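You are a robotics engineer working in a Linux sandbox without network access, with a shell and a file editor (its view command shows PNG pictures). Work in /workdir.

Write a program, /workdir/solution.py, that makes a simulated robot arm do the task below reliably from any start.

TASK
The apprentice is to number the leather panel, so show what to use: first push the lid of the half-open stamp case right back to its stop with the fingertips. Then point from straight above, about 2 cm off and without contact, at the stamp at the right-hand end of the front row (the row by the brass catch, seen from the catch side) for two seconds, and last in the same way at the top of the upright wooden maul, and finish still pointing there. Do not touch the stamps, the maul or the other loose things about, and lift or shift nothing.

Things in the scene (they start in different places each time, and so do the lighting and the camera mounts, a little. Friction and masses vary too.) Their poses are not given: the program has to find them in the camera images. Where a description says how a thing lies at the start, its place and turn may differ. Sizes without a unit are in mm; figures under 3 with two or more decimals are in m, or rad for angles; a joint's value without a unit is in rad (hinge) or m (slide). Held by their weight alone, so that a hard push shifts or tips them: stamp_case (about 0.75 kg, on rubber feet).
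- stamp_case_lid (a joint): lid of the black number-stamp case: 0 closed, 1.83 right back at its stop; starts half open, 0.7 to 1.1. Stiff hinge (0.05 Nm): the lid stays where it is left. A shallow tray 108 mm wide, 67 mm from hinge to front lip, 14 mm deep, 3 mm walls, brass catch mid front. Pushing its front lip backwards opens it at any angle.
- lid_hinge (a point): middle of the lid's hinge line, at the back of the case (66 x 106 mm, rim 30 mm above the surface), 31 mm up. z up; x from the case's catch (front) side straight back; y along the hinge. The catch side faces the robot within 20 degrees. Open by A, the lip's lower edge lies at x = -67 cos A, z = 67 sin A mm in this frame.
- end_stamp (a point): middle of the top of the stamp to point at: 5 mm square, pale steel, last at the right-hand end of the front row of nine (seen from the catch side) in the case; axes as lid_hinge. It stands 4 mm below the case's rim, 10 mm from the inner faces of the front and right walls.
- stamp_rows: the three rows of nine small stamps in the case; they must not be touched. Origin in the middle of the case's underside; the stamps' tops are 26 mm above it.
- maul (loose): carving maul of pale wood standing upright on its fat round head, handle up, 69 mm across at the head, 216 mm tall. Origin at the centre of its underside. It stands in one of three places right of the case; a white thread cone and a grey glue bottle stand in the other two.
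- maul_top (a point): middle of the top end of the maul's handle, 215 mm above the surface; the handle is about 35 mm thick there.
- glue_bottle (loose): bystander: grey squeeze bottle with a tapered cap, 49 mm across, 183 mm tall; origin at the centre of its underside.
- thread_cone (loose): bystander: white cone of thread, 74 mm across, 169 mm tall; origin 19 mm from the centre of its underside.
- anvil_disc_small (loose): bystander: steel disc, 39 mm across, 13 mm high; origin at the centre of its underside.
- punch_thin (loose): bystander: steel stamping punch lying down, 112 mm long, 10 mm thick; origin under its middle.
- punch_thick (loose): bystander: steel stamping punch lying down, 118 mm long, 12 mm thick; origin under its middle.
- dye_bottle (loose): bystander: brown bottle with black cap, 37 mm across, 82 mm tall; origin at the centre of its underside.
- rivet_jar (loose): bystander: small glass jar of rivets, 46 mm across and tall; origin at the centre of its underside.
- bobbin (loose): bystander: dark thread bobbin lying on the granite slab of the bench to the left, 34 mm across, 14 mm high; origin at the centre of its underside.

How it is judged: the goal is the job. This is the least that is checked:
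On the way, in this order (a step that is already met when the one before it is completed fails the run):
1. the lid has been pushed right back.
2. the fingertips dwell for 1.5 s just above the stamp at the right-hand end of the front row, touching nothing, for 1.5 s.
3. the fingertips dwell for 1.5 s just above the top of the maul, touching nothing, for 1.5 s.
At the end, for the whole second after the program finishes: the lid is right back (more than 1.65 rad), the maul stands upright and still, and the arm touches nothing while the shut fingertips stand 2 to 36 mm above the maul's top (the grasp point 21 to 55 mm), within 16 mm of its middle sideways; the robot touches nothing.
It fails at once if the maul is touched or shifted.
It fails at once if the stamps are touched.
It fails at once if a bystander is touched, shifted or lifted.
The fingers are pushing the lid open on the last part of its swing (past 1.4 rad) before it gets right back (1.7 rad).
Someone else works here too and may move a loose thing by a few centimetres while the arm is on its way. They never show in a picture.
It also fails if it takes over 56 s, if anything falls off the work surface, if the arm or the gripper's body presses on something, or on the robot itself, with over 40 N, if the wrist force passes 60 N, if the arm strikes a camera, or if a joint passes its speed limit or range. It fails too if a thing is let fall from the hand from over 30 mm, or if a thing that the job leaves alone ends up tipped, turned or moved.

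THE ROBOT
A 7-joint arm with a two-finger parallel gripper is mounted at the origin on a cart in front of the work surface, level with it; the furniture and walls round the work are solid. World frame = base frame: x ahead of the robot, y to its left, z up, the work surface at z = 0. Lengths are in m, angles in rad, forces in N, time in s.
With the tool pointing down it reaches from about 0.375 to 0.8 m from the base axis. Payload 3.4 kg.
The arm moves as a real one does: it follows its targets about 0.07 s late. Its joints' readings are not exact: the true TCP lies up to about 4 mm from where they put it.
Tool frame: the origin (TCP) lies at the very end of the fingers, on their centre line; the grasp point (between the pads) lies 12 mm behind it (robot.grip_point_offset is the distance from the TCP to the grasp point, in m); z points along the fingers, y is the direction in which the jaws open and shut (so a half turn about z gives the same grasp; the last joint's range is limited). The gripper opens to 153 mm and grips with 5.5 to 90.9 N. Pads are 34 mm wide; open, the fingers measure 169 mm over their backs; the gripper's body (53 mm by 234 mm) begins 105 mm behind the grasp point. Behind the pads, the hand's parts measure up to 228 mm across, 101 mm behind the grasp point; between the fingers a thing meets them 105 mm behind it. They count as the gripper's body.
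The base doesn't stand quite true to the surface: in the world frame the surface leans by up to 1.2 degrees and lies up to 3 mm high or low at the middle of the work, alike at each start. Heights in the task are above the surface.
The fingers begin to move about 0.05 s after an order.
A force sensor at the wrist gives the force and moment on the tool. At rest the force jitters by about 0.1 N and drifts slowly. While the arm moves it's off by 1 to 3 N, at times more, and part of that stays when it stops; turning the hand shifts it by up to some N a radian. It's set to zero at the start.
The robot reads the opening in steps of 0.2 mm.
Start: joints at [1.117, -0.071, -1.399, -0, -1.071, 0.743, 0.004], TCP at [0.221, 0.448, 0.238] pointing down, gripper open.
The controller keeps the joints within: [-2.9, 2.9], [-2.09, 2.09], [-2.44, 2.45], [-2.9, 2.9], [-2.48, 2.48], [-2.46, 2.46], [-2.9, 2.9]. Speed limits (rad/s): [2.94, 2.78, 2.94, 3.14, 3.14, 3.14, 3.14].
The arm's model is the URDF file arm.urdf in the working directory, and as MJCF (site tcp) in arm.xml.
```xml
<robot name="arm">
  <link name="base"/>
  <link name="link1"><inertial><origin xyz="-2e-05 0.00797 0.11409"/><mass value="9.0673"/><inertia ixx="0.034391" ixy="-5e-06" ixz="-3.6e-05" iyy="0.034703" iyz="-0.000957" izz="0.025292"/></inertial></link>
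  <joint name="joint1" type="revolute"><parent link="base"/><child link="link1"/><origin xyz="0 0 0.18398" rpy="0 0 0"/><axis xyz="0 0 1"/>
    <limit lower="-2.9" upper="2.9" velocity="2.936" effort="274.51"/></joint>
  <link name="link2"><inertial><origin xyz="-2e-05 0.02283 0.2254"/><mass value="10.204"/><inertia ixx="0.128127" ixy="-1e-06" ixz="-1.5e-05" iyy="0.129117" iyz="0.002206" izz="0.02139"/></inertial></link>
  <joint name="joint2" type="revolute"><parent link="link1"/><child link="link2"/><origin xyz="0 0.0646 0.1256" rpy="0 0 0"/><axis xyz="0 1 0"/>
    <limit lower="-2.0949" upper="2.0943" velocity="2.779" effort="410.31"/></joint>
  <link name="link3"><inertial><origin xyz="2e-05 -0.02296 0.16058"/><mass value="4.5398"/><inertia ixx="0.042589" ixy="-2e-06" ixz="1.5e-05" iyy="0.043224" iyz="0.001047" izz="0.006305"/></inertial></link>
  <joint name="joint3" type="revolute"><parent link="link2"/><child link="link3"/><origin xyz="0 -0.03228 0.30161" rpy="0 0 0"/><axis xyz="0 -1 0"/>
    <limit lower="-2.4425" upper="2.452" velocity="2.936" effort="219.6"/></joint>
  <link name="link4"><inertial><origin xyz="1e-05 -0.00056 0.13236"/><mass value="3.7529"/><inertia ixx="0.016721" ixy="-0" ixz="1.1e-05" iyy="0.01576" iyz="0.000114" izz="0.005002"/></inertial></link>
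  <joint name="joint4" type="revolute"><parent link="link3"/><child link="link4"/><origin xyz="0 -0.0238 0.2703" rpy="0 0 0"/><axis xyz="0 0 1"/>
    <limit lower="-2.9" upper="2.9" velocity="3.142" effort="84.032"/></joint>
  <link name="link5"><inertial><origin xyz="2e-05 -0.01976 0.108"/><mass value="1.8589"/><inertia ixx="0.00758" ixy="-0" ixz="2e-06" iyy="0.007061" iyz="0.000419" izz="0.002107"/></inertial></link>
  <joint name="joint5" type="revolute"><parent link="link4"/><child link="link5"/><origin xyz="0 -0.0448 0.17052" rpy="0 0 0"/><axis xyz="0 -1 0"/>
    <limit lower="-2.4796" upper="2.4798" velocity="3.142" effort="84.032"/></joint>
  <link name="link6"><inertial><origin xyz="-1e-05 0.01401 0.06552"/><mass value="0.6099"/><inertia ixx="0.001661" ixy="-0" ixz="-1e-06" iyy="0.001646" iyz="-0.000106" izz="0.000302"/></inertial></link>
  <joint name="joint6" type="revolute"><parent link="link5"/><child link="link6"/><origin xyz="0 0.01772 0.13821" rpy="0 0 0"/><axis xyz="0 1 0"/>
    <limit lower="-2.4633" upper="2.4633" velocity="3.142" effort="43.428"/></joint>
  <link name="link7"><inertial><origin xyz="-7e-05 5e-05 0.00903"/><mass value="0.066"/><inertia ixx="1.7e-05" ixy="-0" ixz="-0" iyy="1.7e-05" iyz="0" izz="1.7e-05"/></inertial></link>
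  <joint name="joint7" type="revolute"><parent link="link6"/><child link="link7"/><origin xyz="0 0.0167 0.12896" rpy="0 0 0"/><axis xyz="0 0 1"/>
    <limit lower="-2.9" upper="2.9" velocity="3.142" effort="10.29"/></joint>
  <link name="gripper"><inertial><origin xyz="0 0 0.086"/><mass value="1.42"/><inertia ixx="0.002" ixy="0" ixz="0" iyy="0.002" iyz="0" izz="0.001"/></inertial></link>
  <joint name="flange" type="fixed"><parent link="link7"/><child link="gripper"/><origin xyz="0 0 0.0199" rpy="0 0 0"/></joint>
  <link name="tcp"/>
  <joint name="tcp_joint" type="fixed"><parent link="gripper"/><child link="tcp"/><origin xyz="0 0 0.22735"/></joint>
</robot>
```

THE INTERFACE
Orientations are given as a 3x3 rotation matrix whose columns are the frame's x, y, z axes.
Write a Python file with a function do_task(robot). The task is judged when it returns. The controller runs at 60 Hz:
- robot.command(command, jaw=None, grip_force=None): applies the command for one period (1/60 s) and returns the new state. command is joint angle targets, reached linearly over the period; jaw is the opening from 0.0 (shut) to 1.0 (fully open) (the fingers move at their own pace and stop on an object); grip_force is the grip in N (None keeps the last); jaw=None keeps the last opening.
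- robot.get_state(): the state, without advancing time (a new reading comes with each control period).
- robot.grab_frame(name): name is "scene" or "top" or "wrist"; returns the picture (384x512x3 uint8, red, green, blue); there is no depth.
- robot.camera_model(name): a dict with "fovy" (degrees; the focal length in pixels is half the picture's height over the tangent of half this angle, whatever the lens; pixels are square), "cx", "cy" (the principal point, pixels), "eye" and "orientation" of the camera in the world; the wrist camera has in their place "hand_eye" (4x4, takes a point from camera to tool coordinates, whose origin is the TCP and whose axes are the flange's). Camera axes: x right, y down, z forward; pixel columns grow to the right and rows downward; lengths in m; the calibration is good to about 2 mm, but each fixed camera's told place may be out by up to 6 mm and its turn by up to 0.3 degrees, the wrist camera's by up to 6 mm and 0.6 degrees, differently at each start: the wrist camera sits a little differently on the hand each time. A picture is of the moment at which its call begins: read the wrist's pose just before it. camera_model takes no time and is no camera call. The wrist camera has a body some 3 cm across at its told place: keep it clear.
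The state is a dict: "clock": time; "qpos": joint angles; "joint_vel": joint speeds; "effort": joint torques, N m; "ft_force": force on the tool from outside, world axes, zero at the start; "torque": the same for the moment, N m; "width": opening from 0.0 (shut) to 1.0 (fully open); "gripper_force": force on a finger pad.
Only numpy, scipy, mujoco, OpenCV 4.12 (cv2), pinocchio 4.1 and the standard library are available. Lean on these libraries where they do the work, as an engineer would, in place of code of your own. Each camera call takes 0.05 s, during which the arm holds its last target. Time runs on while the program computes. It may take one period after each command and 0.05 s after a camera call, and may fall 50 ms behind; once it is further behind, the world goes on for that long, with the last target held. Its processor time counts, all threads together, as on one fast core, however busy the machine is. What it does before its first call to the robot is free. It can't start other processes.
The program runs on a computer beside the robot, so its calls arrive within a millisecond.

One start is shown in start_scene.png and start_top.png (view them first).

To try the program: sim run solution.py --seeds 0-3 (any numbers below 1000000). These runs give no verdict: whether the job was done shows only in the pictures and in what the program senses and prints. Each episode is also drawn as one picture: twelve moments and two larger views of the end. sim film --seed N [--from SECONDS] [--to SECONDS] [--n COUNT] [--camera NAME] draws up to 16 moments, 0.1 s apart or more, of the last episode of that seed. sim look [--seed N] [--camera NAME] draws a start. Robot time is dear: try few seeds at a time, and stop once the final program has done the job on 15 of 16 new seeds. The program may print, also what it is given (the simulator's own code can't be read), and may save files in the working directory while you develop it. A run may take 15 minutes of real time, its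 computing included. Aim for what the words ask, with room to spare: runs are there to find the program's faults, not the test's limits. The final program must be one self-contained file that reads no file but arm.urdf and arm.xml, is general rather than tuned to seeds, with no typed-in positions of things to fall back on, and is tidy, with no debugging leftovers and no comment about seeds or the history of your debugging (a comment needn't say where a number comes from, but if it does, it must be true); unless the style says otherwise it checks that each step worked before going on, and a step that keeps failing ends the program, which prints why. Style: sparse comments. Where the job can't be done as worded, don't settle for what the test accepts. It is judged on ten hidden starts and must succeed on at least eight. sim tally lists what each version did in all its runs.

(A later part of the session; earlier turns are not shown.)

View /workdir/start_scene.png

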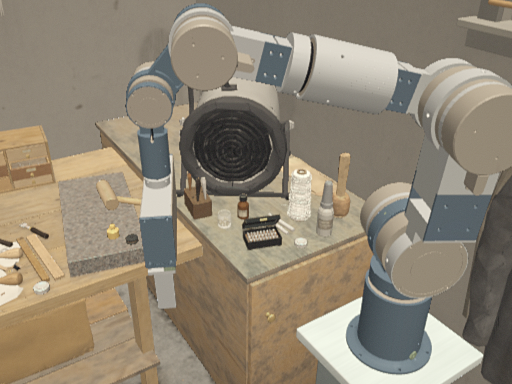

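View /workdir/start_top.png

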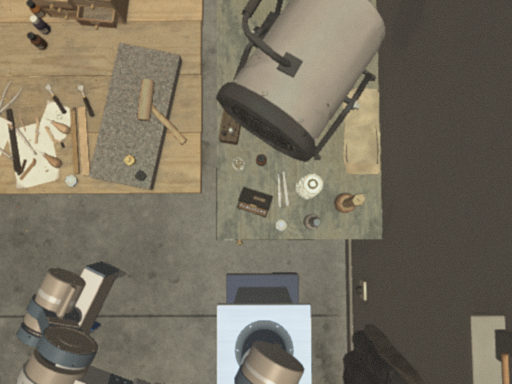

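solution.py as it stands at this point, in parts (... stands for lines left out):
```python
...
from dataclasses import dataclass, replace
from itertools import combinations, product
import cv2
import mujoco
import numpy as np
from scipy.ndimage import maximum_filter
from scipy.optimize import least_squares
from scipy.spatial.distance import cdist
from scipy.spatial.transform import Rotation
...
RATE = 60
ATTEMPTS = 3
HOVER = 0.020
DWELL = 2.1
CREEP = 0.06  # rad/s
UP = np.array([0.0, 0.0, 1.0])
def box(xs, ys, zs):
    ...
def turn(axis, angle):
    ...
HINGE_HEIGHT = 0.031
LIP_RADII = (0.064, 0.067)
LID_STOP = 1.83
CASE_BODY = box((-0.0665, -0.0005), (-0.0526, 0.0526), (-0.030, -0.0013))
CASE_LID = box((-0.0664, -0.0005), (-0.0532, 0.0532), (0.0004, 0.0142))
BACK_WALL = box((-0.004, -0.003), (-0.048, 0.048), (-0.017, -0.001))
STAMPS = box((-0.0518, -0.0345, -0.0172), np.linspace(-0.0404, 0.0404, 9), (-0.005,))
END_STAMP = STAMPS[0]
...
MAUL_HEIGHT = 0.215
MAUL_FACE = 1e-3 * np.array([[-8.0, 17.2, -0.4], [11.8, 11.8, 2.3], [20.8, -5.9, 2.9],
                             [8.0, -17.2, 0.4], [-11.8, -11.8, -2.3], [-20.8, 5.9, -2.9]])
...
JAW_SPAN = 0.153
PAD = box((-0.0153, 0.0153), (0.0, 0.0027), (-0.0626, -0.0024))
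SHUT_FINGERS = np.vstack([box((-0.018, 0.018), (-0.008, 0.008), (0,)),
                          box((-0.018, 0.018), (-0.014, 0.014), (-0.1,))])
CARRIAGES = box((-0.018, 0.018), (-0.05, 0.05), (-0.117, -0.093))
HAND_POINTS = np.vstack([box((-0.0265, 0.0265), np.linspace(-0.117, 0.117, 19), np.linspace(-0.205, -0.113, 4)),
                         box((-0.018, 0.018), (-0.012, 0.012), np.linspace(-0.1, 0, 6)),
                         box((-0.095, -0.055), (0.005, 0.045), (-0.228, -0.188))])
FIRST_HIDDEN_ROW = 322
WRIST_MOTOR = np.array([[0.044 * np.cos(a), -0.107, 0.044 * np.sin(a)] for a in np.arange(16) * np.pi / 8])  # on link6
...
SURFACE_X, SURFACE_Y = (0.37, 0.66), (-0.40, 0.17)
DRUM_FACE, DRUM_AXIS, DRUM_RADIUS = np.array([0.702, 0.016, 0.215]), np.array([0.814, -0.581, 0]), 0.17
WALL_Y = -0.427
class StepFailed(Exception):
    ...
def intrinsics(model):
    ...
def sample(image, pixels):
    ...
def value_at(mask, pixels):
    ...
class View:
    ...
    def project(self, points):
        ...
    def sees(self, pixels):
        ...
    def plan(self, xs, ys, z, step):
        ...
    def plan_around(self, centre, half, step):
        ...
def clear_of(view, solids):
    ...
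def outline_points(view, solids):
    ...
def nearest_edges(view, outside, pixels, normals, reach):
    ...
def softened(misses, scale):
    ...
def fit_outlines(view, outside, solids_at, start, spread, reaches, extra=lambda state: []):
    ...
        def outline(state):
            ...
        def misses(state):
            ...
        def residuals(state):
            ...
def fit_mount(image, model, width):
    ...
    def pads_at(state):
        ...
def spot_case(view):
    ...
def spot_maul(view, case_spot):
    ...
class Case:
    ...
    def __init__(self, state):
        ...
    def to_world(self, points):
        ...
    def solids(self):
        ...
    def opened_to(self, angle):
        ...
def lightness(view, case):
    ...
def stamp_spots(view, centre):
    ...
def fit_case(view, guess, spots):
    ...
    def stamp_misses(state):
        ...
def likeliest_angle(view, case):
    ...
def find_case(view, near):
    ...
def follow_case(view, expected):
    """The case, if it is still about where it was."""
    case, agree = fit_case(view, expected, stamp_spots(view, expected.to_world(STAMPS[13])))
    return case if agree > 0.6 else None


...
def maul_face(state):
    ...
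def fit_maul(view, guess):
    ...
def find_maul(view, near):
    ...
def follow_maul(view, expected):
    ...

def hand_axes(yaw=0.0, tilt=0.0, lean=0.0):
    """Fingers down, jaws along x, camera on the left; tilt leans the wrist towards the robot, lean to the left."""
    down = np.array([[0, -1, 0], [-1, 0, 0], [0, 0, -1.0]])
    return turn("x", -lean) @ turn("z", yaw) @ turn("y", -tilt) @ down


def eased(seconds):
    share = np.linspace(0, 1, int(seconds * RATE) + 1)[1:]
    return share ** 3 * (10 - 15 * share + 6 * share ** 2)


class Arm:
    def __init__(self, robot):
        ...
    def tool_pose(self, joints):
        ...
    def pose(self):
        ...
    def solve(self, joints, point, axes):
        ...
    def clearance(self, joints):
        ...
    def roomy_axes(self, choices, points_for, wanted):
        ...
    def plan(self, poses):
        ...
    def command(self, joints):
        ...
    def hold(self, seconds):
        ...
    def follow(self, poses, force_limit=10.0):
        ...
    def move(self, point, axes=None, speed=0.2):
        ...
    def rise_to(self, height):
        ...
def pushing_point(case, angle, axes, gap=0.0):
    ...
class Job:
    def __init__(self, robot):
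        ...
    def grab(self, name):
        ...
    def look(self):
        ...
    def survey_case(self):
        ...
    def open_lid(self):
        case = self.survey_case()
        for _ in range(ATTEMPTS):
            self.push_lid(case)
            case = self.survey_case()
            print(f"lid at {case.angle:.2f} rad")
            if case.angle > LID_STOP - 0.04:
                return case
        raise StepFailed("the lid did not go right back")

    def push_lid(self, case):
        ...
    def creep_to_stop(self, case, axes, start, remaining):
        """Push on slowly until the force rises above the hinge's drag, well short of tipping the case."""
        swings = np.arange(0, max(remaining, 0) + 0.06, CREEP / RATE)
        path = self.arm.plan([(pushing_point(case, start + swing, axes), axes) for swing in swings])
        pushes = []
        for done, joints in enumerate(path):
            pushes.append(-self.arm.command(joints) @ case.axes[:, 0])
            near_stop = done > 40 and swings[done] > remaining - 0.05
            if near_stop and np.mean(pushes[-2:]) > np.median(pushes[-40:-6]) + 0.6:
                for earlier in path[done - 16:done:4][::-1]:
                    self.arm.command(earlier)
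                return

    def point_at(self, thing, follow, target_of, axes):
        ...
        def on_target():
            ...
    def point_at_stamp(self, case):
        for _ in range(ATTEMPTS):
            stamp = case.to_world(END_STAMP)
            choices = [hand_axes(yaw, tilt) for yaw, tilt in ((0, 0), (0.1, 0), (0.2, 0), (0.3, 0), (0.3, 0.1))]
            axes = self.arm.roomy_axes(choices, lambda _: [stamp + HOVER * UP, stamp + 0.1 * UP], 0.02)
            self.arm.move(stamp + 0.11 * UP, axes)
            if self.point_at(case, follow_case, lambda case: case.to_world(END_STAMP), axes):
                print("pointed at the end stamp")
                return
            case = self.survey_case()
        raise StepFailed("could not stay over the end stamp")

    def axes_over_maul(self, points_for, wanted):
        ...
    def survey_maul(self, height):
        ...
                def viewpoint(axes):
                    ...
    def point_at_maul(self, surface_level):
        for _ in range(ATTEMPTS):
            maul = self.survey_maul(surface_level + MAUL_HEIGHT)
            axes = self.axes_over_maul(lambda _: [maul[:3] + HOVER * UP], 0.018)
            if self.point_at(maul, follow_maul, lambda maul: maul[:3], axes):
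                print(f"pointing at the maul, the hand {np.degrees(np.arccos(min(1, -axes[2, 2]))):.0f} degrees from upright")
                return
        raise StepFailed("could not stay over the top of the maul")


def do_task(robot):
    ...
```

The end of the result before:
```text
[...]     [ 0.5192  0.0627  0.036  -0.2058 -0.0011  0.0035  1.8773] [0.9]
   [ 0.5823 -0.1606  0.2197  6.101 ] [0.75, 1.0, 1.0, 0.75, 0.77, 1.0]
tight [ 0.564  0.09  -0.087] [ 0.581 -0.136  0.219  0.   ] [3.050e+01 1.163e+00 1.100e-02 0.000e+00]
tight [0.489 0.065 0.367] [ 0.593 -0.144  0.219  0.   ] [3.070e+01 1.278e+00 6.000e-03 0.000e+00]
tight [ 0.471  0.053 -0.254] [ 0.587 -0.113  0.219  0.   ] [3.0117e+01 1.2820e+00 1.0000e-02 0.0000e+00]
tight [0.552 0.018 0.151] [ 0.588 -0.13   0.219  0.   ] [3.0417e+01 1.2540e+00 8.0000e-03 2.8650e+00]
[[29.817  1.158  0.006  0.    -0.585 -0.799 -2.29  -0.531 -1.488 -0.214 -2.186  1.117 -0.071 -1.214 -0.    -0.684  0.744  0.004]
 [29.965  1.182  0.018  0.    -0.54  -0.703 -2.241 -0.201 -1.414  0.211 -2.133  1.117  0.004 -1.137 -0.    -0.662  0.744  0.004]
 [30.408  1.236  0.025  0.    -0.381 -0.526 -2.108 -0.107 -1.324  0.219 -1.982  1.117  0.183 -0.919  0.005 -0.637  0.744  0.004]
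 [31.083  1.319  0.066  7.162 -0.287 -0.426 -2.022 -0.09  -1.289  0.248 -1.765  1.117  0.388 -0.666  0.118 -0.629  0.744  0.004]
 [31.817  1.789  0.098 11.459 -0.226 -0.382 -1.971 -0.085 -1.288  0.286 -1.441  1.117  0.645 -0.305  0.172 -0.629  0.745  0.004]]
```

```bash
cd /workdir; python3 - <<'E'
s=open('solution.py').read()
def rep(a,b):
    global s
    assert a in s,a
    s=s.replace(a,b)
rep('case if agree > 0.6 else None','case if agree > 0.55 else None')
rep('''            self.push_lid(case)
            case = self.survey_case()
            print(f"lid at {case.angle:.2f} rad")
''','''            self.push_lid(case)
            before, case = case, self.survey_case()
            shift = np.linalg.norm(case.hinge[:2] - before.hinge[:2])
            print(f"lid seen at {before.angle:.2f}, now {case.angle:.2f} rad; case {1000 * shift:.1f} mm from before")
''')
rep('''                print(f"pointing at the maul, the hand {np.degrees(np.arccos(min(1, -axes[2, 2]))):.0f} degrees from upright")
''','''                print(f"pointing at the maul at {maul[:3].round(3)}, {slant(axes):.0f} degrees from upright")
''')
rep('print("pointed at the end stamp")','print(f"pointed at the end stamp at {stamp.round(3)}, {slant(axes):.0f} degrees from upright")')
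rep('def eased(','''def slant(axes):
    return np.degrees(np.arccos(min(1, -axes[2, 2])))


def eased(''')
rep('''            if near_stop and np.mean(pushes[-2:]) > np.median(pushes[-40:-6]) + 0.6:
''','''            if near_stop and np.mean(pushes[-2:]) > np.median(pushes[-40:-6]) + 0.6:
''')
rep('"""Push on slowly until the force rises above the hinge\'s drag, well short of tipping the case."""','"""Push on slowly until the force rises above the hinge\'s drag, and ease off at once."""')
rep('''                for earlier in path[done - 16:done:4][::-1]:
                    self.arm.command(earlier)
                return
''','''                for earlier in path[done - 16:done:4][::-1]:
                    self.arm.command(earlier)
                print("felt the lid's stop")
                return
''')
open('solution.py','w').write(s)
E
python3 t3.py | grep 'false' | grep -v 'false accepts \[\]'; awk 'length>120' solution.py; cat solution.py
```

```text
"""Push the stamp case's lid back, then point at the end stamp and at the top of the maul."""
from dataclasses import dataclass, replace
from itertools import combinations, product

import cv2
import mujoco
import numpy as np
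from scipy.ndimage import maximum_filter
from scipy.optimize import least_squares
from scipy.spatial.distance import cdist
from scipy.spatial.transform import Rotation

cv2.setNumThreads(1)

RATE = 60
ATTEMPTS = 3
HOVER = 0.020
DWELL = 2.1
CREEP = 0.06  # rad/s
UP = np.array([0.0, 0.0, 1.0])


def box(xs, ys, zs):
    return np.array(list(product(xs, ys, zs)), float)


def turn(axis, angle):
    return cv2.Rodrigues(np.eye(3)["xyz".index(axis)] * float(angle))[0]


# The case, in the hinge's frame.
HINGE_HEIGHT = 0.031
LIP_RADII = (0.064, 0.067)
LID_STOP = 1.83
CASE_BODY = box((-0.0665, -0.0005), (-0.0526, 0.0526), (-0.030, -0.0013))
CASE_LID = box((-0.0664, -0.0005), (-0.0532, 0.0532), (0.0004, 0.0142))
BACK_WALL = box((-0.004, -0.003), (-0.048, 0.048), (-0.017, -0.001))
STAMPS = box((-0.0518, -0.0345, -0.0172), np.linspace(-0.0404, 0.0404, 9), (-0.005,))
END_STAMP = STAMPS[0]

# The corners of the maul's slightly slanted top face, about its middle.
MAUL_HEIGHT = 0.215
MAUL_FACE = 1e-3 * np.array([[-8.0, 17.2, -0.4], [11.8, 11.8, 2.3], [20.8, -5.9, 2.9],
                             [8.0, -17.2, 0.4], [-11.8, -11.8, -2.3], [-20.8, 5.9, -2.9]])

# The hand, in the tool frame.
JAW_SPAN = 0.153
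PAD = box((-0.0153, 0.0153), (0.0, 0.0027), (-0.0626, -0.0024))
SHUT_FINGERS = np.vstack([box((-0.018, 0.018), (-0.008, 0.008), (0,)),
                          box((-0.018, 0.018), (-0.014, 0.014), (-0.1,))])
CARRIAGES = box((-0.018, 0.018), (-0.05, 0.05), (-0.117, -0.093))
HAND_POINTS = np.vstack([box((-0.0265, 0.0265), np.linspace(-0.117, 0.117, 19), np.linspace(-0.205, -0.113, 4)),
                         box((-0.018, 0.018), (-0.012, 0.012), np.linspace(-0.1, 0, 6)),
                         box((-0.095, -0.055), (0.005, 0.045), (-0.228, -0.188))])
FIRST_HIDDEN_ROW = 322
WRIST_MOTOR = np.array([[0.044 * np.cos(a), -0.107, 0.044 * np.sin(a)] for a in np.arange(16) * np.pi / 8])  # on link6

# The fixed furniture: the work surface, the drum at its back and the wall on its right.
SURFACE_X, SURFACE_Y = (0.37, 0.66), (-0.40, 0.17)
DRUM_FACE, DRUM_AXIS, DRUM_RADIUS = np.array([0.702, 0.016, 0.215]), np.array([0.814, -0.581, 0]), 0.17
WALL_Y = -0.427


class StepFailed(Exception):
    pass


# ---------------------------------------------------------------- pictures

def intrinsics(model):
    focal = 192 / np.tan(np.radians(model["fovy"]) / 2)
    return np.array([[focal, 0, model["cx"]], [0, focal, model["cy"]], [0, 0, 1]])


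def sample(image, pixels):
    pixels = pixels.astype(np.float32)
    return cv2.remap(image, pixels[..., 0], pixels[..., 1], cv2.INTER_LINEAR, borderMode=cv2.BORDER_REPLICATE)


def value_at(mask, pixels):
    u, v = np.moveaxis(np.rint(pixels).astype(int), -1, 0)
    return mask[np.clip(v, 0, 383), np.clip(u, 0, 511)]


@dataclass
class View:
    """A picture, the camera that took it, and which of its pixels the hand does not hide."""
    image: np.ndarray
    matrix: np.ndarray
    eye: np.ndarray
    axes: np.ndarray
    clear: np.ndarray = None

    def project(self, points):
        rays = (points - self.eye) @ self.axes @ self.matrix.T
        return rays[..., :2] / rays[..., 2:]

    def sees(self, pixels):
        return value_at(self.clear, pixels) > 0

    def plan(self, xs, ys, z, step):
        """The picture resampled on a level plane (rows along x): points, colours and pixels."""
        points = np.stack(np.meshgrid(np.arange(*xs, step), np.arange(*ys, step), [z], indexing="ij"), -1)[:, :, 0]
        pixels = self.project(points)
        return points, sample(self.image, pixels), pixels

    def plan_around(self, centre, half, step):
        x, y, z = centre
        return self.plan((x - half, x + half), (y - half, y + half), z, step)


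def clear_of(view, solids):
    mask = np.zeros((384, 512), np.uint8)
    mask[1:FIRST_HIDDEN_ROW, 1:-1] = 1
    for solid in solids:
        cv2.fillConvexPoly(mask, cv2.convexHull(np.rint(view.project(solid)).astype(np.int32)), 0)
    return cv2.erode(mask, np.ones((9, 9), np.uint8))


def outline_points(view, solids):
    """Visible points on the outlines of convex solids listed front to back: weights on the corners, and normals."""
    corners = np.vstack(solids)
    pixels = view.project(corners)
    owner = np.repeat(np.arange(len(solids)), len(solids[0]))
    on_seam = ((cdist(corners, corners) < 0.003) & (owner != owner[:, None])).any(1)
    unit = np.eye(len(corners))
    covered = np.zeros((384, 512), np.uint8)
    weights, normals = [], []
    for own in np.split(np.arange(len(corners)), len(solids)):
        hull = own[cv2.convexHull(pixels[own].astype(np.float32), returnPoints=False).ravel()]
        for i, j in zip(hull, np.roll(hull, -1)):
            if on_seam[i] and on_seam[j]:
                continue
            along = pixels[j] - pixels[i]
            length = max(np.linalg.norm(along), 1)
            share = np.arange(2, length - 2, 2)[:, None] / length
            mix = (1 - share) * unit[i] + share * unit[j]
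            mix = mix[view.sees(mix @ pixels) & (value_at(covered, mix @ pixels) == 0)]
            weights.append(mix)
            normals.append(np.tile([along[1], -along[0]], (len(mix), 1)) / length)
        cv2.fillConvexPoly(covered, np.rint(pixels[hull]).astype(np.int32), 1)
    return np.vstack(weights), np.vstack(normals)


def nearest_edges(view, outside, pixels, normals, reach):
    """Search along each normal for a rise in the picture `outside`: where it lies, and whether there is one."""
    offsets = np.arange(-reach - 1.5, reach + 1.6, 0.5)
    lines = pixels[:, None] + offsets[:, None] * normals[:, None]
    profile = sample(outside, lines)
    rise = (profile[:, 3:] - profile[:, :-3]) * view.sees(lines)[:, 1:-2]
    offsets = (offsets[3:] + offsets[:-3]) / 2
    best = (rise * (1 - 0.3 * np.abs(offsets) / reach)).argmax(1)
    near = np.maximum(rise - rise.max(1, keepdims=True) / 3, 0) * (np.abs(offsets - offsets[best, None]) <= 1.5)
    shift = near @ offsets / (near.sum(1) + 1e-9)
    return pixels + shift[:, None] * normals, rise.max(1) > 0.12


def softened(misses, scale):
    return np.sign(misses) * scale * np.sqrt(np.log1p((misses / scale) ** 2))


def fit_outlines(view, outside, solids_at, start, spread, reaches, extra=lambda state: []):
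    """Fit a model's state to the picture's edges.

    Also returns the share of the outline that agrees, in whichever picture direction agrees less.
    """
    state = start
    for reach in reaches:
        weights, normals = outline_points(view, solids_at(state))
        if len(weights) < 20:
            return state, 0.0

        def outline(state):
            return view.project(weights @ np.vstack(solids_at(state)))

        edges, found = nearest_edges(view, outside, outline(state), normals, reach)

        def misses(state):
            return ((outline(state) - edges) * normals).sum(1)

        def residuals(state):
            return np.r_[softened(misses(state)[found], reach / 4), (state - start) / spread, extra(state)]

        state = least_squares(residuals, state, x_scale=spread, max_nfev=12, ftol=1e-4).x
    return state, np.min((found & (np.abs(misses(state)) < 1)) @ normals ** 2 / (normals ** 2).sum(0))


# ---------------------------------------------------------------- the wrist camera's true mount

def fit_mount(image, model, width):
    """Camera position and axes in the tool frame, corrected by where the open blue pads appear."""
    eye, axes = model["hand_eye"][:3, 3], model["hand_eye"][:3, :3]
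    view = View(image, intrinsics(model), eye, axes)
    view.clear = clear_of(view, [])
    red, _, blue = cv2.split(image)
    outside = 1 - np.clip((blue - red) / 40, 0, 1)
    pad = PAD + (0, width * JAW_SPAN / 2, 0)

    def pads_at(state):
        return [(side - eye - state[:3]) @ cv2.Rodrigues(state[3:])[0] + eye for side in (pad, pad * (1, -1, 1))]

    state, agree = fit_outlines(view, outside, pads_at, np.zeros(6), np.repeat([0.003, 0.004], 3), (24, 12, 5, 2))
    if agree < 0.6:
        raise StepFailed("the wrist camera does not see the finger pads where they should be")
    return eye + state[:3], cv2.Rodrigues(state[3:])[0] @ axes


# ---------------------------------------------------------------- rough places, from the top camera

def spot_case(view):
    """The black patch on the work surface that is most nearly as long as the lid."""
    step = 0.002
    points, colours, _ = view.plan(SURFACE_X, SURFACE_Y, 0.04, step)
    grey = colours.mean(2)
    dark = cv2.morphologyEx((grey < 0.65 * np.median(grey)).astype(np.uint8), cv2.MORPH_OPEN, np.ones((3, 3)))
    patches = []
    for contour in cv2.findContours(dark, cv2.RETR_EXTERNAL, cv2.CHAIN_APPROX_SIMPLE)[0]:
        (column, row), sides, _ = cv2.minAreaRect(contour)
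        length, breadth = max(sides) * step, min(sides) * step
        joins_drum = contour[..., 1].max() == len(dark) - 1
        if 0.08 < length < 0.14 and breadth > 0.02 and not joins_drum:
            patches.append((abs(length - 0.108), points[int(row), int(column)]))
    if not patches:
        raise StepFailed("the top camera shows no black case")
    return min(patches, key=lambda patch: patch[0])[1]


def spot_maul(view, case_spot):
    """Round patches right of the case that are redder than their surroundings, likeliest first."""
    points, colours, _ = view.plan(SURFACE_X, (SURFACE_Y[0], case_spot[1] - 0.08), 0.04, 0.002)
    redness = np.log((colours[..., 0] + 10) / (colours[..., 1] + 10))
    redness = np.maximum(redness - np.median(redness), 0)
    score = cv2.GaussianBlur(redness, (0, 0), 8) - cv2.GaussianBlur(redness, (0, 0), 20)
    peaks = (score == maximum_filter(score, 41)) & (score > 0.015) & (points[..., 0] < SURFACE_X[1] - 0.03)
    if not peaks.any():
        raise StepFailed("the top camera shows no wooden maul")
    return points[peaks][np.argsort(-score[peaks])][:2, :2]


# ---------------------------------------------------------------- the case, from the wrist camera

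class Case:
    """State: hinge x, y, z, yaw, two small leans, lid angle."""

    def __init__(self, state):
        self.state = np.array(state, float)
        self.hinge, self.yaw, self.angle = self.state[:3], self.state[3], self.state[6]
        self.axes = cv2.Rodrigues(np.append(self.state[4:6], 0))[0] @ turn("z", self.yaw)

    def to_world(self, points):
        return self.hinge + points @ self.axes.T

    def solids(self):
        return [self.to_world(CASE_LID @ turn("y", self.angle).T), self.to_world(CASE_BODY)]

    def opened_to(self, angle):
        return Case(np.append(self.state[:6], angle))


def lightness(view, case):
    """The picture's red, as a share of that of the surface round the case."""
    return view.image[..., 0] / np.percentile(view.plan_around(case.hinge, 0.1, 0.004)[1][..., 0], 60)


def stamp_spots(view, centre):
    """Middles of the small pale squares at the stamps' height."""
    points, colours, pixels = view.plan_around(centre, 0.11, 0.0005)
    pale = cv2.morphologyEx(colours[..., 2], cv2.MORPH_CLOSE, np.ones((5, 5), np.uint8))
    pale /= np.median(pale)
    score = cv2.GaussianBlur(pale, (0, 0), 3) - cv2.GaussianBlur(pale, (0, 0), 8)
    peaks = (score == maximum_filter(score, 11)) & (score > 0.15) & view.sees(pixels)
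    return points[peaks]


def fit_case(view, guess, spots):
    """Refine a guess by the outline and the stamps; returns the case and how well it agrees."""
    outside = np.minimum(lightness(view, guess), 0.85)
    which, spot = np.nonzero(cdist(guess.to_world(STAMPS)[:, :2], spots[:, :2]) < 0.003)
    if len(which) < 3:
        return guess, 0.0
    pixels = view.project(spots[spot])

    def stamp_misses(state):
        return 2 * softened((view.project(Case(state).to_world(STAMPS[which])) - pixels).ravel(), 1)

    # The black lid has no outline against the black back wall.
    view = replace(view, clear=view.clear & clear_of(view, [guess.to_world(BACK_WALL)]))
    spread = np.array([0.01, 0.01, 0.004, 0.1, 0.01, 0.01, 0.2])
    state, agree = fit_outlines(view, outside, lambda s: Case(s).solids(), guess.state, spread, (8, 4, 2), stamp_misses)
    return Case(state), agree


def likeliest_angle(view, case):
    """The lid angle whose outline is best filled with black."""
    black = np.where(lightness(view, case) < 0.6, 1, -1) * view.clear
    angles = np.arange(0.6, LID_STOP + 0.05, 0.03)
    scores = []
    for angle in angles:
        mask = np.zeros(black.shape, np.uint8)
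        lid = view.project(case.opened_to(angle).solids()[0])
        cv2.fillConvexPoly(mask, cv2.convexHull(np.rint(lid).astype(np.int32)), 1)
        scores.append(black[mask > 0].sum())
    return angles[np.argmax(scores)]


def find_case(view, near):
    """Look for rows of nine stamps, and try each as the case's front row."""
    height = HINGE_HEIGHT + END_STAMP[2]
    spots = stamp_spots(view, np.append(near[:2], height))
    rows = []
    for right, left in combinations(spots[np.argsort(spots[:, 1])], 2):
        along = left - right
        if 0.075 < np.hypot(*along[:2]) < 0.086 and abs(along[0]) < 0.8 * along[1]:
            if (cdist(np.linspace(right, left, 9), spots).min(1) < 0.002).sum() >= 8:
                rows.append(((right + left) / 2, np.arctan2(-along[0], along[1])))
    for middle, yaw in sorted(rows, key=lambda row: row[0][0])[:5]:
        guess = Case(np.r_[middle - turn("z", yaw) @ STAMPS[4], yaw, 0, 0, 0])
        case, agree = fit_case(view, guess.opened_to(likeliest_angle(view, guess)), spots)
        if agree > 0.6:
            return case
    return None


def follow_case(view, expected):
    """The case, if it is still about where it was."""
    case, agree = fit_case(view, expected, stamp_spots(view, expected.to_world(STAMPS[13])))
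    return case if agree > 0.55 else None


# ---------------------------------------------------------------- the maul, from the wrist camera

def maul_face(state):
    return [state[:3] + MAUL_FACE @ turn("z", state[3]).T]


def fit_maul(view, guess):
    """State: x, y, z of the middle of the top face, and its turn. The height is known and barely moves."""
    bright = view.image[..., 1]
    face = np.median(view.plan_around(guess[:3], 0.012, 0.002)[1][..., 1])
    spread = np.array([0.02, 0.02, 0.0005, 0.3])
    return fit_outlines(view, -1.5 * bright / max(face, 60), maul_face, guess, spread, (5, 3, 2))


def find_maul(view, near):
    """Match the six-sided top face at every turn."""
    points, colours, pixels = view.plan_around(near, 0.085, 0.001)
    bright = np.log(colours[..., 1] + 10)
    seen = view.sees(pixels)
    slopes = np.dstack(np.gradient(cv2.GaussianBlur(bright, (0, 0), 1)))
    slopes *= (seen / (np.linalg.norm(slopes, axis=2) + 0.03))[..., None]
    guesses = []
    for angle in np.radians(np.arange(0, 360, 10)):
        mask = np.zeros((53, 53), np.uint8)
        corners = 26 + 1000 * maul_face(np.array([0, 0, 0, angle]))[0][:, 1::-1]
        cv2.fillConvexPoly(mask, np.rint(16 * corners).astype(np.int32), 1, shift=4)
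        wanted = np.gradient(cv2.GaussianBlur(mask.astype(np.float32), (0, 0), 1))
        score = sum(cv2.filter2D(slopes[..., k], -1, wanted[k], borderType=cv2.BORDER_CONSTANT) for k in (0, 1))
        guesses.append((score.max(), np.append(points.reshape(-1, 3)[score.argmax()], angle)))
    guesses.sort(key=lambda guess: -guess[0])
    fits = [fit_maul(view, guess + (0, 0, 0, flip)) for _, guess in guesses[:3] for flip in (0, np.pi)]
    state, agree = max(fits, key=lambda fit: fit[1])
    return state if agree > 0.7 else None


def follow_maul(view, expected):
    """The maul's top, if it is still about where it was."""
    state, agree = fit_maul(view, expected)
    return state if agree > 0.7 else None


# ---------------------------------------------------------------- the arm

def hand_axes(yaw=0.0, tilt=0.0, lean=0.0):
    """Fingers down, jaws along x, camera on the left; tilt leans the wrist towards the robot, lean to the left."""
    down = np.array([[0, -1, 0], [-1, 0, 0], [0, 0, -1.0]])
    return turn("x", -lean) @ turn("z", yaw) @ turn("y", -tilt) @ down


def slant(axes):
    return np.degrees(np.arccos(min(1, -axes[2, 2])))


def eased(seconds):
    share = np.linspace(0, 1, int(seconds * RATE) + 1)[1:]
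    return share ** 3 * (10 - 15 * share + 6 * share ** 2)


class Arm:
    def __init__(self, robot):
        self.model = mujoco.MjModel.from_xml_path("arm.xml")
        self.data = mujoco.MjData(self.model)
        self.robot = robot
        self.state = robot.get_state()
        self.joints = np.array(self.state["qpos"])
        self.upright_bend = self.joints[5]

    def tool_pose(self, joints):
        self.data.qpos[:] = joints
        mujoco.mj_kinematics(self.model, self.data)
        return self.data.site("tcp").xpos.copy(), self.data.site("tcp").xmat.reshape(3, 3).copy()

    def pose(self):
        return self.tool_pose(self.joints)

    def solve(self, joints, point, axes):
        """Inverse kinematics. The spare joint unbends the wrist as the hand tilts, so that the elbow need not fold."""
        bend = self.upright_bend - 1.8 * (axes[:2, 2] @ point[:2]) / np.hypot(*point[:2])
        jacobian = np.zeros((7, 7))
        jacobian[6, 5] = 1
        for _ in range(30):
            at, facing = self.tool_pose(joints)
            error = np.r_[point - at, cv2.Rodrigues(axes @ facing.T)[0].ravel(), bend - joints[5]]
            if np.abs(error).max() < 2e-5:
                low, high = self.model.jnt_range.T
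                return joints if np.all((low + 0.03 < joints) & (joints < high - 0.03)) else None
            mujoco.mj_comPos(self.model, self.data)
            mujoco.mj_jacSite(self.model, self.data, jacobian[:3], jacobian[3:6], 0)
            step = np.linalg.solve(jacobian, error)
            joints = joints + step / max(1, np.abs(step).max() / 0.3)
        return None

    def clearance(self, joints):
        """How far the hand and wrist are from the drum and the wall."""
        if joints is None:
            return -np.inf
        point, axes = self.tool_pose(joints)
        link = self.data.body("link6")
        points = np.vstack([point + HAND_POINTS @ axes.T, link.xpos + WRIST_MOTOR @ link.xmat.reshape(3, 3).T])
        before = (DRUM_FACE - points) @ DRUM_AXIS
        beside = np.linalg.norm(np.cross(points - DRUM_FACE, DRUM_AXIS), axis=1) - DRUM_RADIUS
        drum = np.where((before > 0) & (beside > 0), np.hypot(before, beside), np.maximum(before, beside))
        return min(drum.min(), points[:, 1].min() - WALL_Y)

    def roomy_axes(self, choices, points_for, wanted):
        """The first choice that leaves the wanted clearance at all its points, or else the roomiest."""
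        rooms = []
        for axes in choices:
            rooms.append(min(self.clearance(self.solve(self.joints, point, axes)) for point in points_for(axes)))
            if rooms[-1] >= wanted:
                break
        return choices[np.argmax(rooms)]

    def plan(self, poses):
        path = [self.joints]
        for point, axes in poses:
            path.append(self.solve(path[-1], point, axes))
            if path[-1] is None:
                raise StepFailed(f"the arm cannot reach {point.round(3)}")
        if min(map(self.clearance, path[::-5])) < 0.004:
            raise StepFailed(f"the way to {point.round(3)} is too close to the drum or the wall")
        return path[1:]

    def command(self, joints):
        self.joints = joints
        self.state = self.robot.command(joints, jaw=0.0, grip_force=10.0)
        return np.array(self.state["ft_force"])

    def hold(self, seconds):
        for _ in range(int(seconds * RATE)):
            self.command(self.joints)

    def follow(self, poses, force_limit=10.0):
        path = self.plan(poses)
        resting = np.array(self.state["ft_force"])
        for done, joints in enumerate(path):
            if np.linalg.norm(self.command(joints) - resting) > force_limit:
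                for earlier in path[max(done - 10, 0):done][::-1]:
                    self.command(earlier)
                raise StepFailed("the hand met something it did not expect")

    def move(self, point, axes=None, speed=0.2):
        start, facing = self.pose()
        swing = np.zeros(3) if axes is None else Rotation.from_matrix(axes @ facing.T).as_rotvec()
        seconds = 0.45 + max(np.linalg.norm(point - start) / speed, np.linalg.norm(swing) / 0.8)
        self.follow([(start + share * (point - start), cv2.Rodrigues(share * swing)[0] @ facing)
                     for share in eased(seconds)])

    def rise_to(self, height):
        point, _ = self.pose()
        if point[2] < height:
            self.move(np.append(point[:2], height))


# ---------------------------------------------------------------- the job

def pushing_point(case, angle, axes, gap=0.0):
    """Where the TCP is when the back of the leading finger, just above its tip, is `gap` short of the lid's lip."""
    edges = case.to_world(np.outer(LIP_RADII, (-np.cos(angle), 0, np.sin(angle))))
    lip = edges[np.argmax(edges @ axes[:, 1])]
    return lip + axes @ (0, 0.0085 + gap, 0.009)


class Job:
    def __init__(self, robot):
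        self.robot = robot
        self.arm = Arm(robot)
        model = robot.camera_model("top")
        top = View(self.grab("top"), intrinsics(model), np.array(model["eye"]), np.array(model["orientation"]))
        self.case_spot = spot_case(top)
        self.maul_spots = spot_maul(top, self.case_spot)
        model = robot.camera_model("wrist")
        self.matrix = intrinsics(model)
        self.eye, self.axes = fit_mount(self.grab("wrist"), model, self.arm.state["width"])
        self.clear = clear_of(View(None, self.matrix, self.eye, self.axes), [SHUT_FINGERS, CARRIAGES])

    def grab(self, name):
        return self.robot.grab_frame(name).astype(np.float32)

    def look(self):
        self.arm.hold(0.25)
        point, axes = self.arm.tool_pose(self.robot.get_state()["qpos"])
        return View(self.grab("wrist"), self.matrix, point + axes @ self.eye, axes @ self.axes, self.clear)

    def survey_case(self):
        """Measure the case from above and a little in front."""
        for aside in (0.0, 0.03):
            point = np.append(self.case_spot[:2] + (-0.02 - aside, aside - 0.045), 0.17)
            choices = [hand_axes(tilt=tilt) for tilt in (0.25, 0.35, 0.45)]
            self.arm.rise_to(0.14)
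            self.arm.move(point, self.arm.roomy_axes(choices, lambda _: [point], 0.03), speed=0.25)
            case = find_case(self.look(), self.case_spot)
            if case is not None:
                self.case_spot = case.to_world(STAMPS[13])
                return case
        raise StepFailed("the wrist camera cannot find the stamp case")

    def open_lid(self):
        case = self.survey_case()
        for _ in range(ATTEMPTS):
            self.push_lid(case)
            before, case = case, self.survey_case()
            shift = np.linalg.norm(case.hinge[:2] - before.hinge[:2])
            print(f"lid seen at {before.angle:.2f}, now {case.angle:.2f} rad; case {1000 * shift:.1f} mm from before")
            if case.angle > LID_STOP - 0.04:
                return case
        raise StepFailed("the lid did not go right back")

    def push_lid(self, case):
        """Bring the fingertips before the lip and carry it round its arc; backs off if the case has been moved."""
        arm = self.arm
        choices = [hand_axes(case.yaw, tilt) for tilt in (0.3, 0.4, 0.5, 0.6)]
        axes = arm.roomy_axes(choices, lambda axes: [pushing_point(case, LID_STOP, axes)], 0.03)
        for back in (0.05, 0.0):
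            arm.move(pushing_point(case, case.angle, axes, gap=0.012) - back * axes[:, 2], axes, speed=0.12)
            seen = follow_case(self.look(), case)
            if seen is None:
                return
            case = seen.opened_to(case.angle)  # the lid is seen edge-on from here
        arm.move(pushing_point(case, case.angle, axes), speed=0.03)
        angle = max(case.angle, LID_STOP - 0.16)
        arm.follow([(pushing_point(case, case.angle + share * (angle - case.angle), axes), axes)
                    for share in eased(2.6)], force_limit=5.0)
        seen = follow_case(self.look(), case.opened_to(angle))
        if seen is not None:
            self.creep_to_stop(case, axes, angle, LID_STOP - seen.angle)
        arm.move(arm.pose()[0] + 0.02 * axes[:, 1], speed=0.06)

    def creep_to_stop(self, case, axes, start, remaining):
        """Push on slowly until the force rises above the hinge's drag, and ease off at once."""
        swings = np.arange(0, max(remaining, 0) + 0.06, CREEP / RATE)
        path = self.arm.plan([(pushing_point(case, start + swing, axes), axes) for swing in swings])
        pushes = []
        for done, joints in enumerate(path):
            pushes.append(-self.arm.command(joints) @ case.axes[:, 0])
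            near_stop = done > 40 and swings[done] > remaining - 0.05
            if near_stop and np.mean(pushes[-2:]) > np.median(pushes[-40:-6]) + 0.6:
                for earlier in path[done - 16:done:4][::-1]:
                    self.arm.command(earlier)
                print("felt the lid's stop")
                return

    def point_at(self, thing, follow, target_of, axes):
        """Come straight down over a thing, aiming afresh on the way, and dwell. False if it was lost or moved."""
        arm = self.arm

        def on_target():
            miss = arm.tool_pose(arm.state["qpos"])[0] - target_of(thing) - HOVER * UP
            return np.hypot(*miss[:2]) < 0.002 and abs(miss[2]) < 0.004

        for height in (0.06, HOVER, HOVER, HOVER):
            arm.move(target_of(thing) + height * UP, axes, speed=0.12)
            thing = follow(self.look(), thing)
            if thing is None:
                return False
            if on_target():
                arm.hold(DWELL)
                thing = follow(self.look(), thing)
                return thing is not None and on_target() and arm.state["width"] < 0.02
        return False

    def point_at_stamp(self, case):
        for _ in range(ATTEMPTS):
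            stamp = case.to_world(END_STAMP)
            choices = [hand_axes(yaw, tilt) for yaw, tilt in ((0, 0), (0.1, 0), (0.2, 0), (0.3, 0), (0.3, 0.1))]
            axes = self.arm.roomy_axes(choices, lambda _: [stamp + HOVER * UP, stamp + 0.1 * UP], 0.02)
            self.arm.move(stamp + 0.11 * UP, axes)
            if self.point_at(case, follow_case, lambda case: case.to_world(END_STAMP), axes):
                print(f"pointed at the end stamp at {stamp.round(3)}, {slant(axes):.0f} degrees from upright")
                return
            case = self.survey_case()
        raise StepFailed("could not stay over the end stamp")

    def axes_over_maul(self, points_for, wanted):
        """As upright as the wall allows, and turned as little as the drum allows."""
        choices = [hand_axes(yaw, lean=lean) for lean in np.arange(0, 0.35, 0.025) for yaw in (0, -0.4, -0.8, -1.2)]
        return self.arm.roomy_axes(choices, points_for, wanted)

    def survey_maul(self, height):
        """Measure the maul's top from where the fingers do not hide it."""
        for spot in (np.append(spot, height) for spot in self.maul_spots):
            for aside in (0.03, 0.06):
                def viewpoint(axes):
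                    return spot + axes @ (aside, 0, -0.11)

                axes = self.axes_over_maul(lambda axes: [viewpoint(axes), spot + HOVER * UP], 0.028)
                self.arm.rise_to(height + 0.08)
                self.arm.move(viewpoint(axes), axes)
                maul = find_maul(self.look(), spot)
                if maul is not None:
                    self.maul_spots = [maul[:2]]
                    return maul
        raise StepFailed("the wrist camera cannot find the top of the maul")

    def point_at_maul(self, surface_level):
        for _ in range(ATTEMPTS):
            maul = self.survey_maul(surface_level + MAUL_HEIGHT)
            axes = self.axes_over_maul(lambda _: [maul[:3] + HOVER * UP], 0.018)
            if self.point_at(maul, follow_maul, lambda maul: maul[:3], axes):
                print(f"pointing at the maul at {maul[:3].round(3)}, {slant(axes):.0f} degrees from upright")
                return
        raise StepFailed("could not stay over the top of the maul")


def do_task(robot):
    try:
        job = Job(robot)
        case = job.open_lid()
        job.point_at_stamp(case)
        job.point_at_maul(surface_level=case.hinge[2] - HINGE_HEIGHT)
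    except StepFailed as reason:
        print(f"stopped: {reason}")
```

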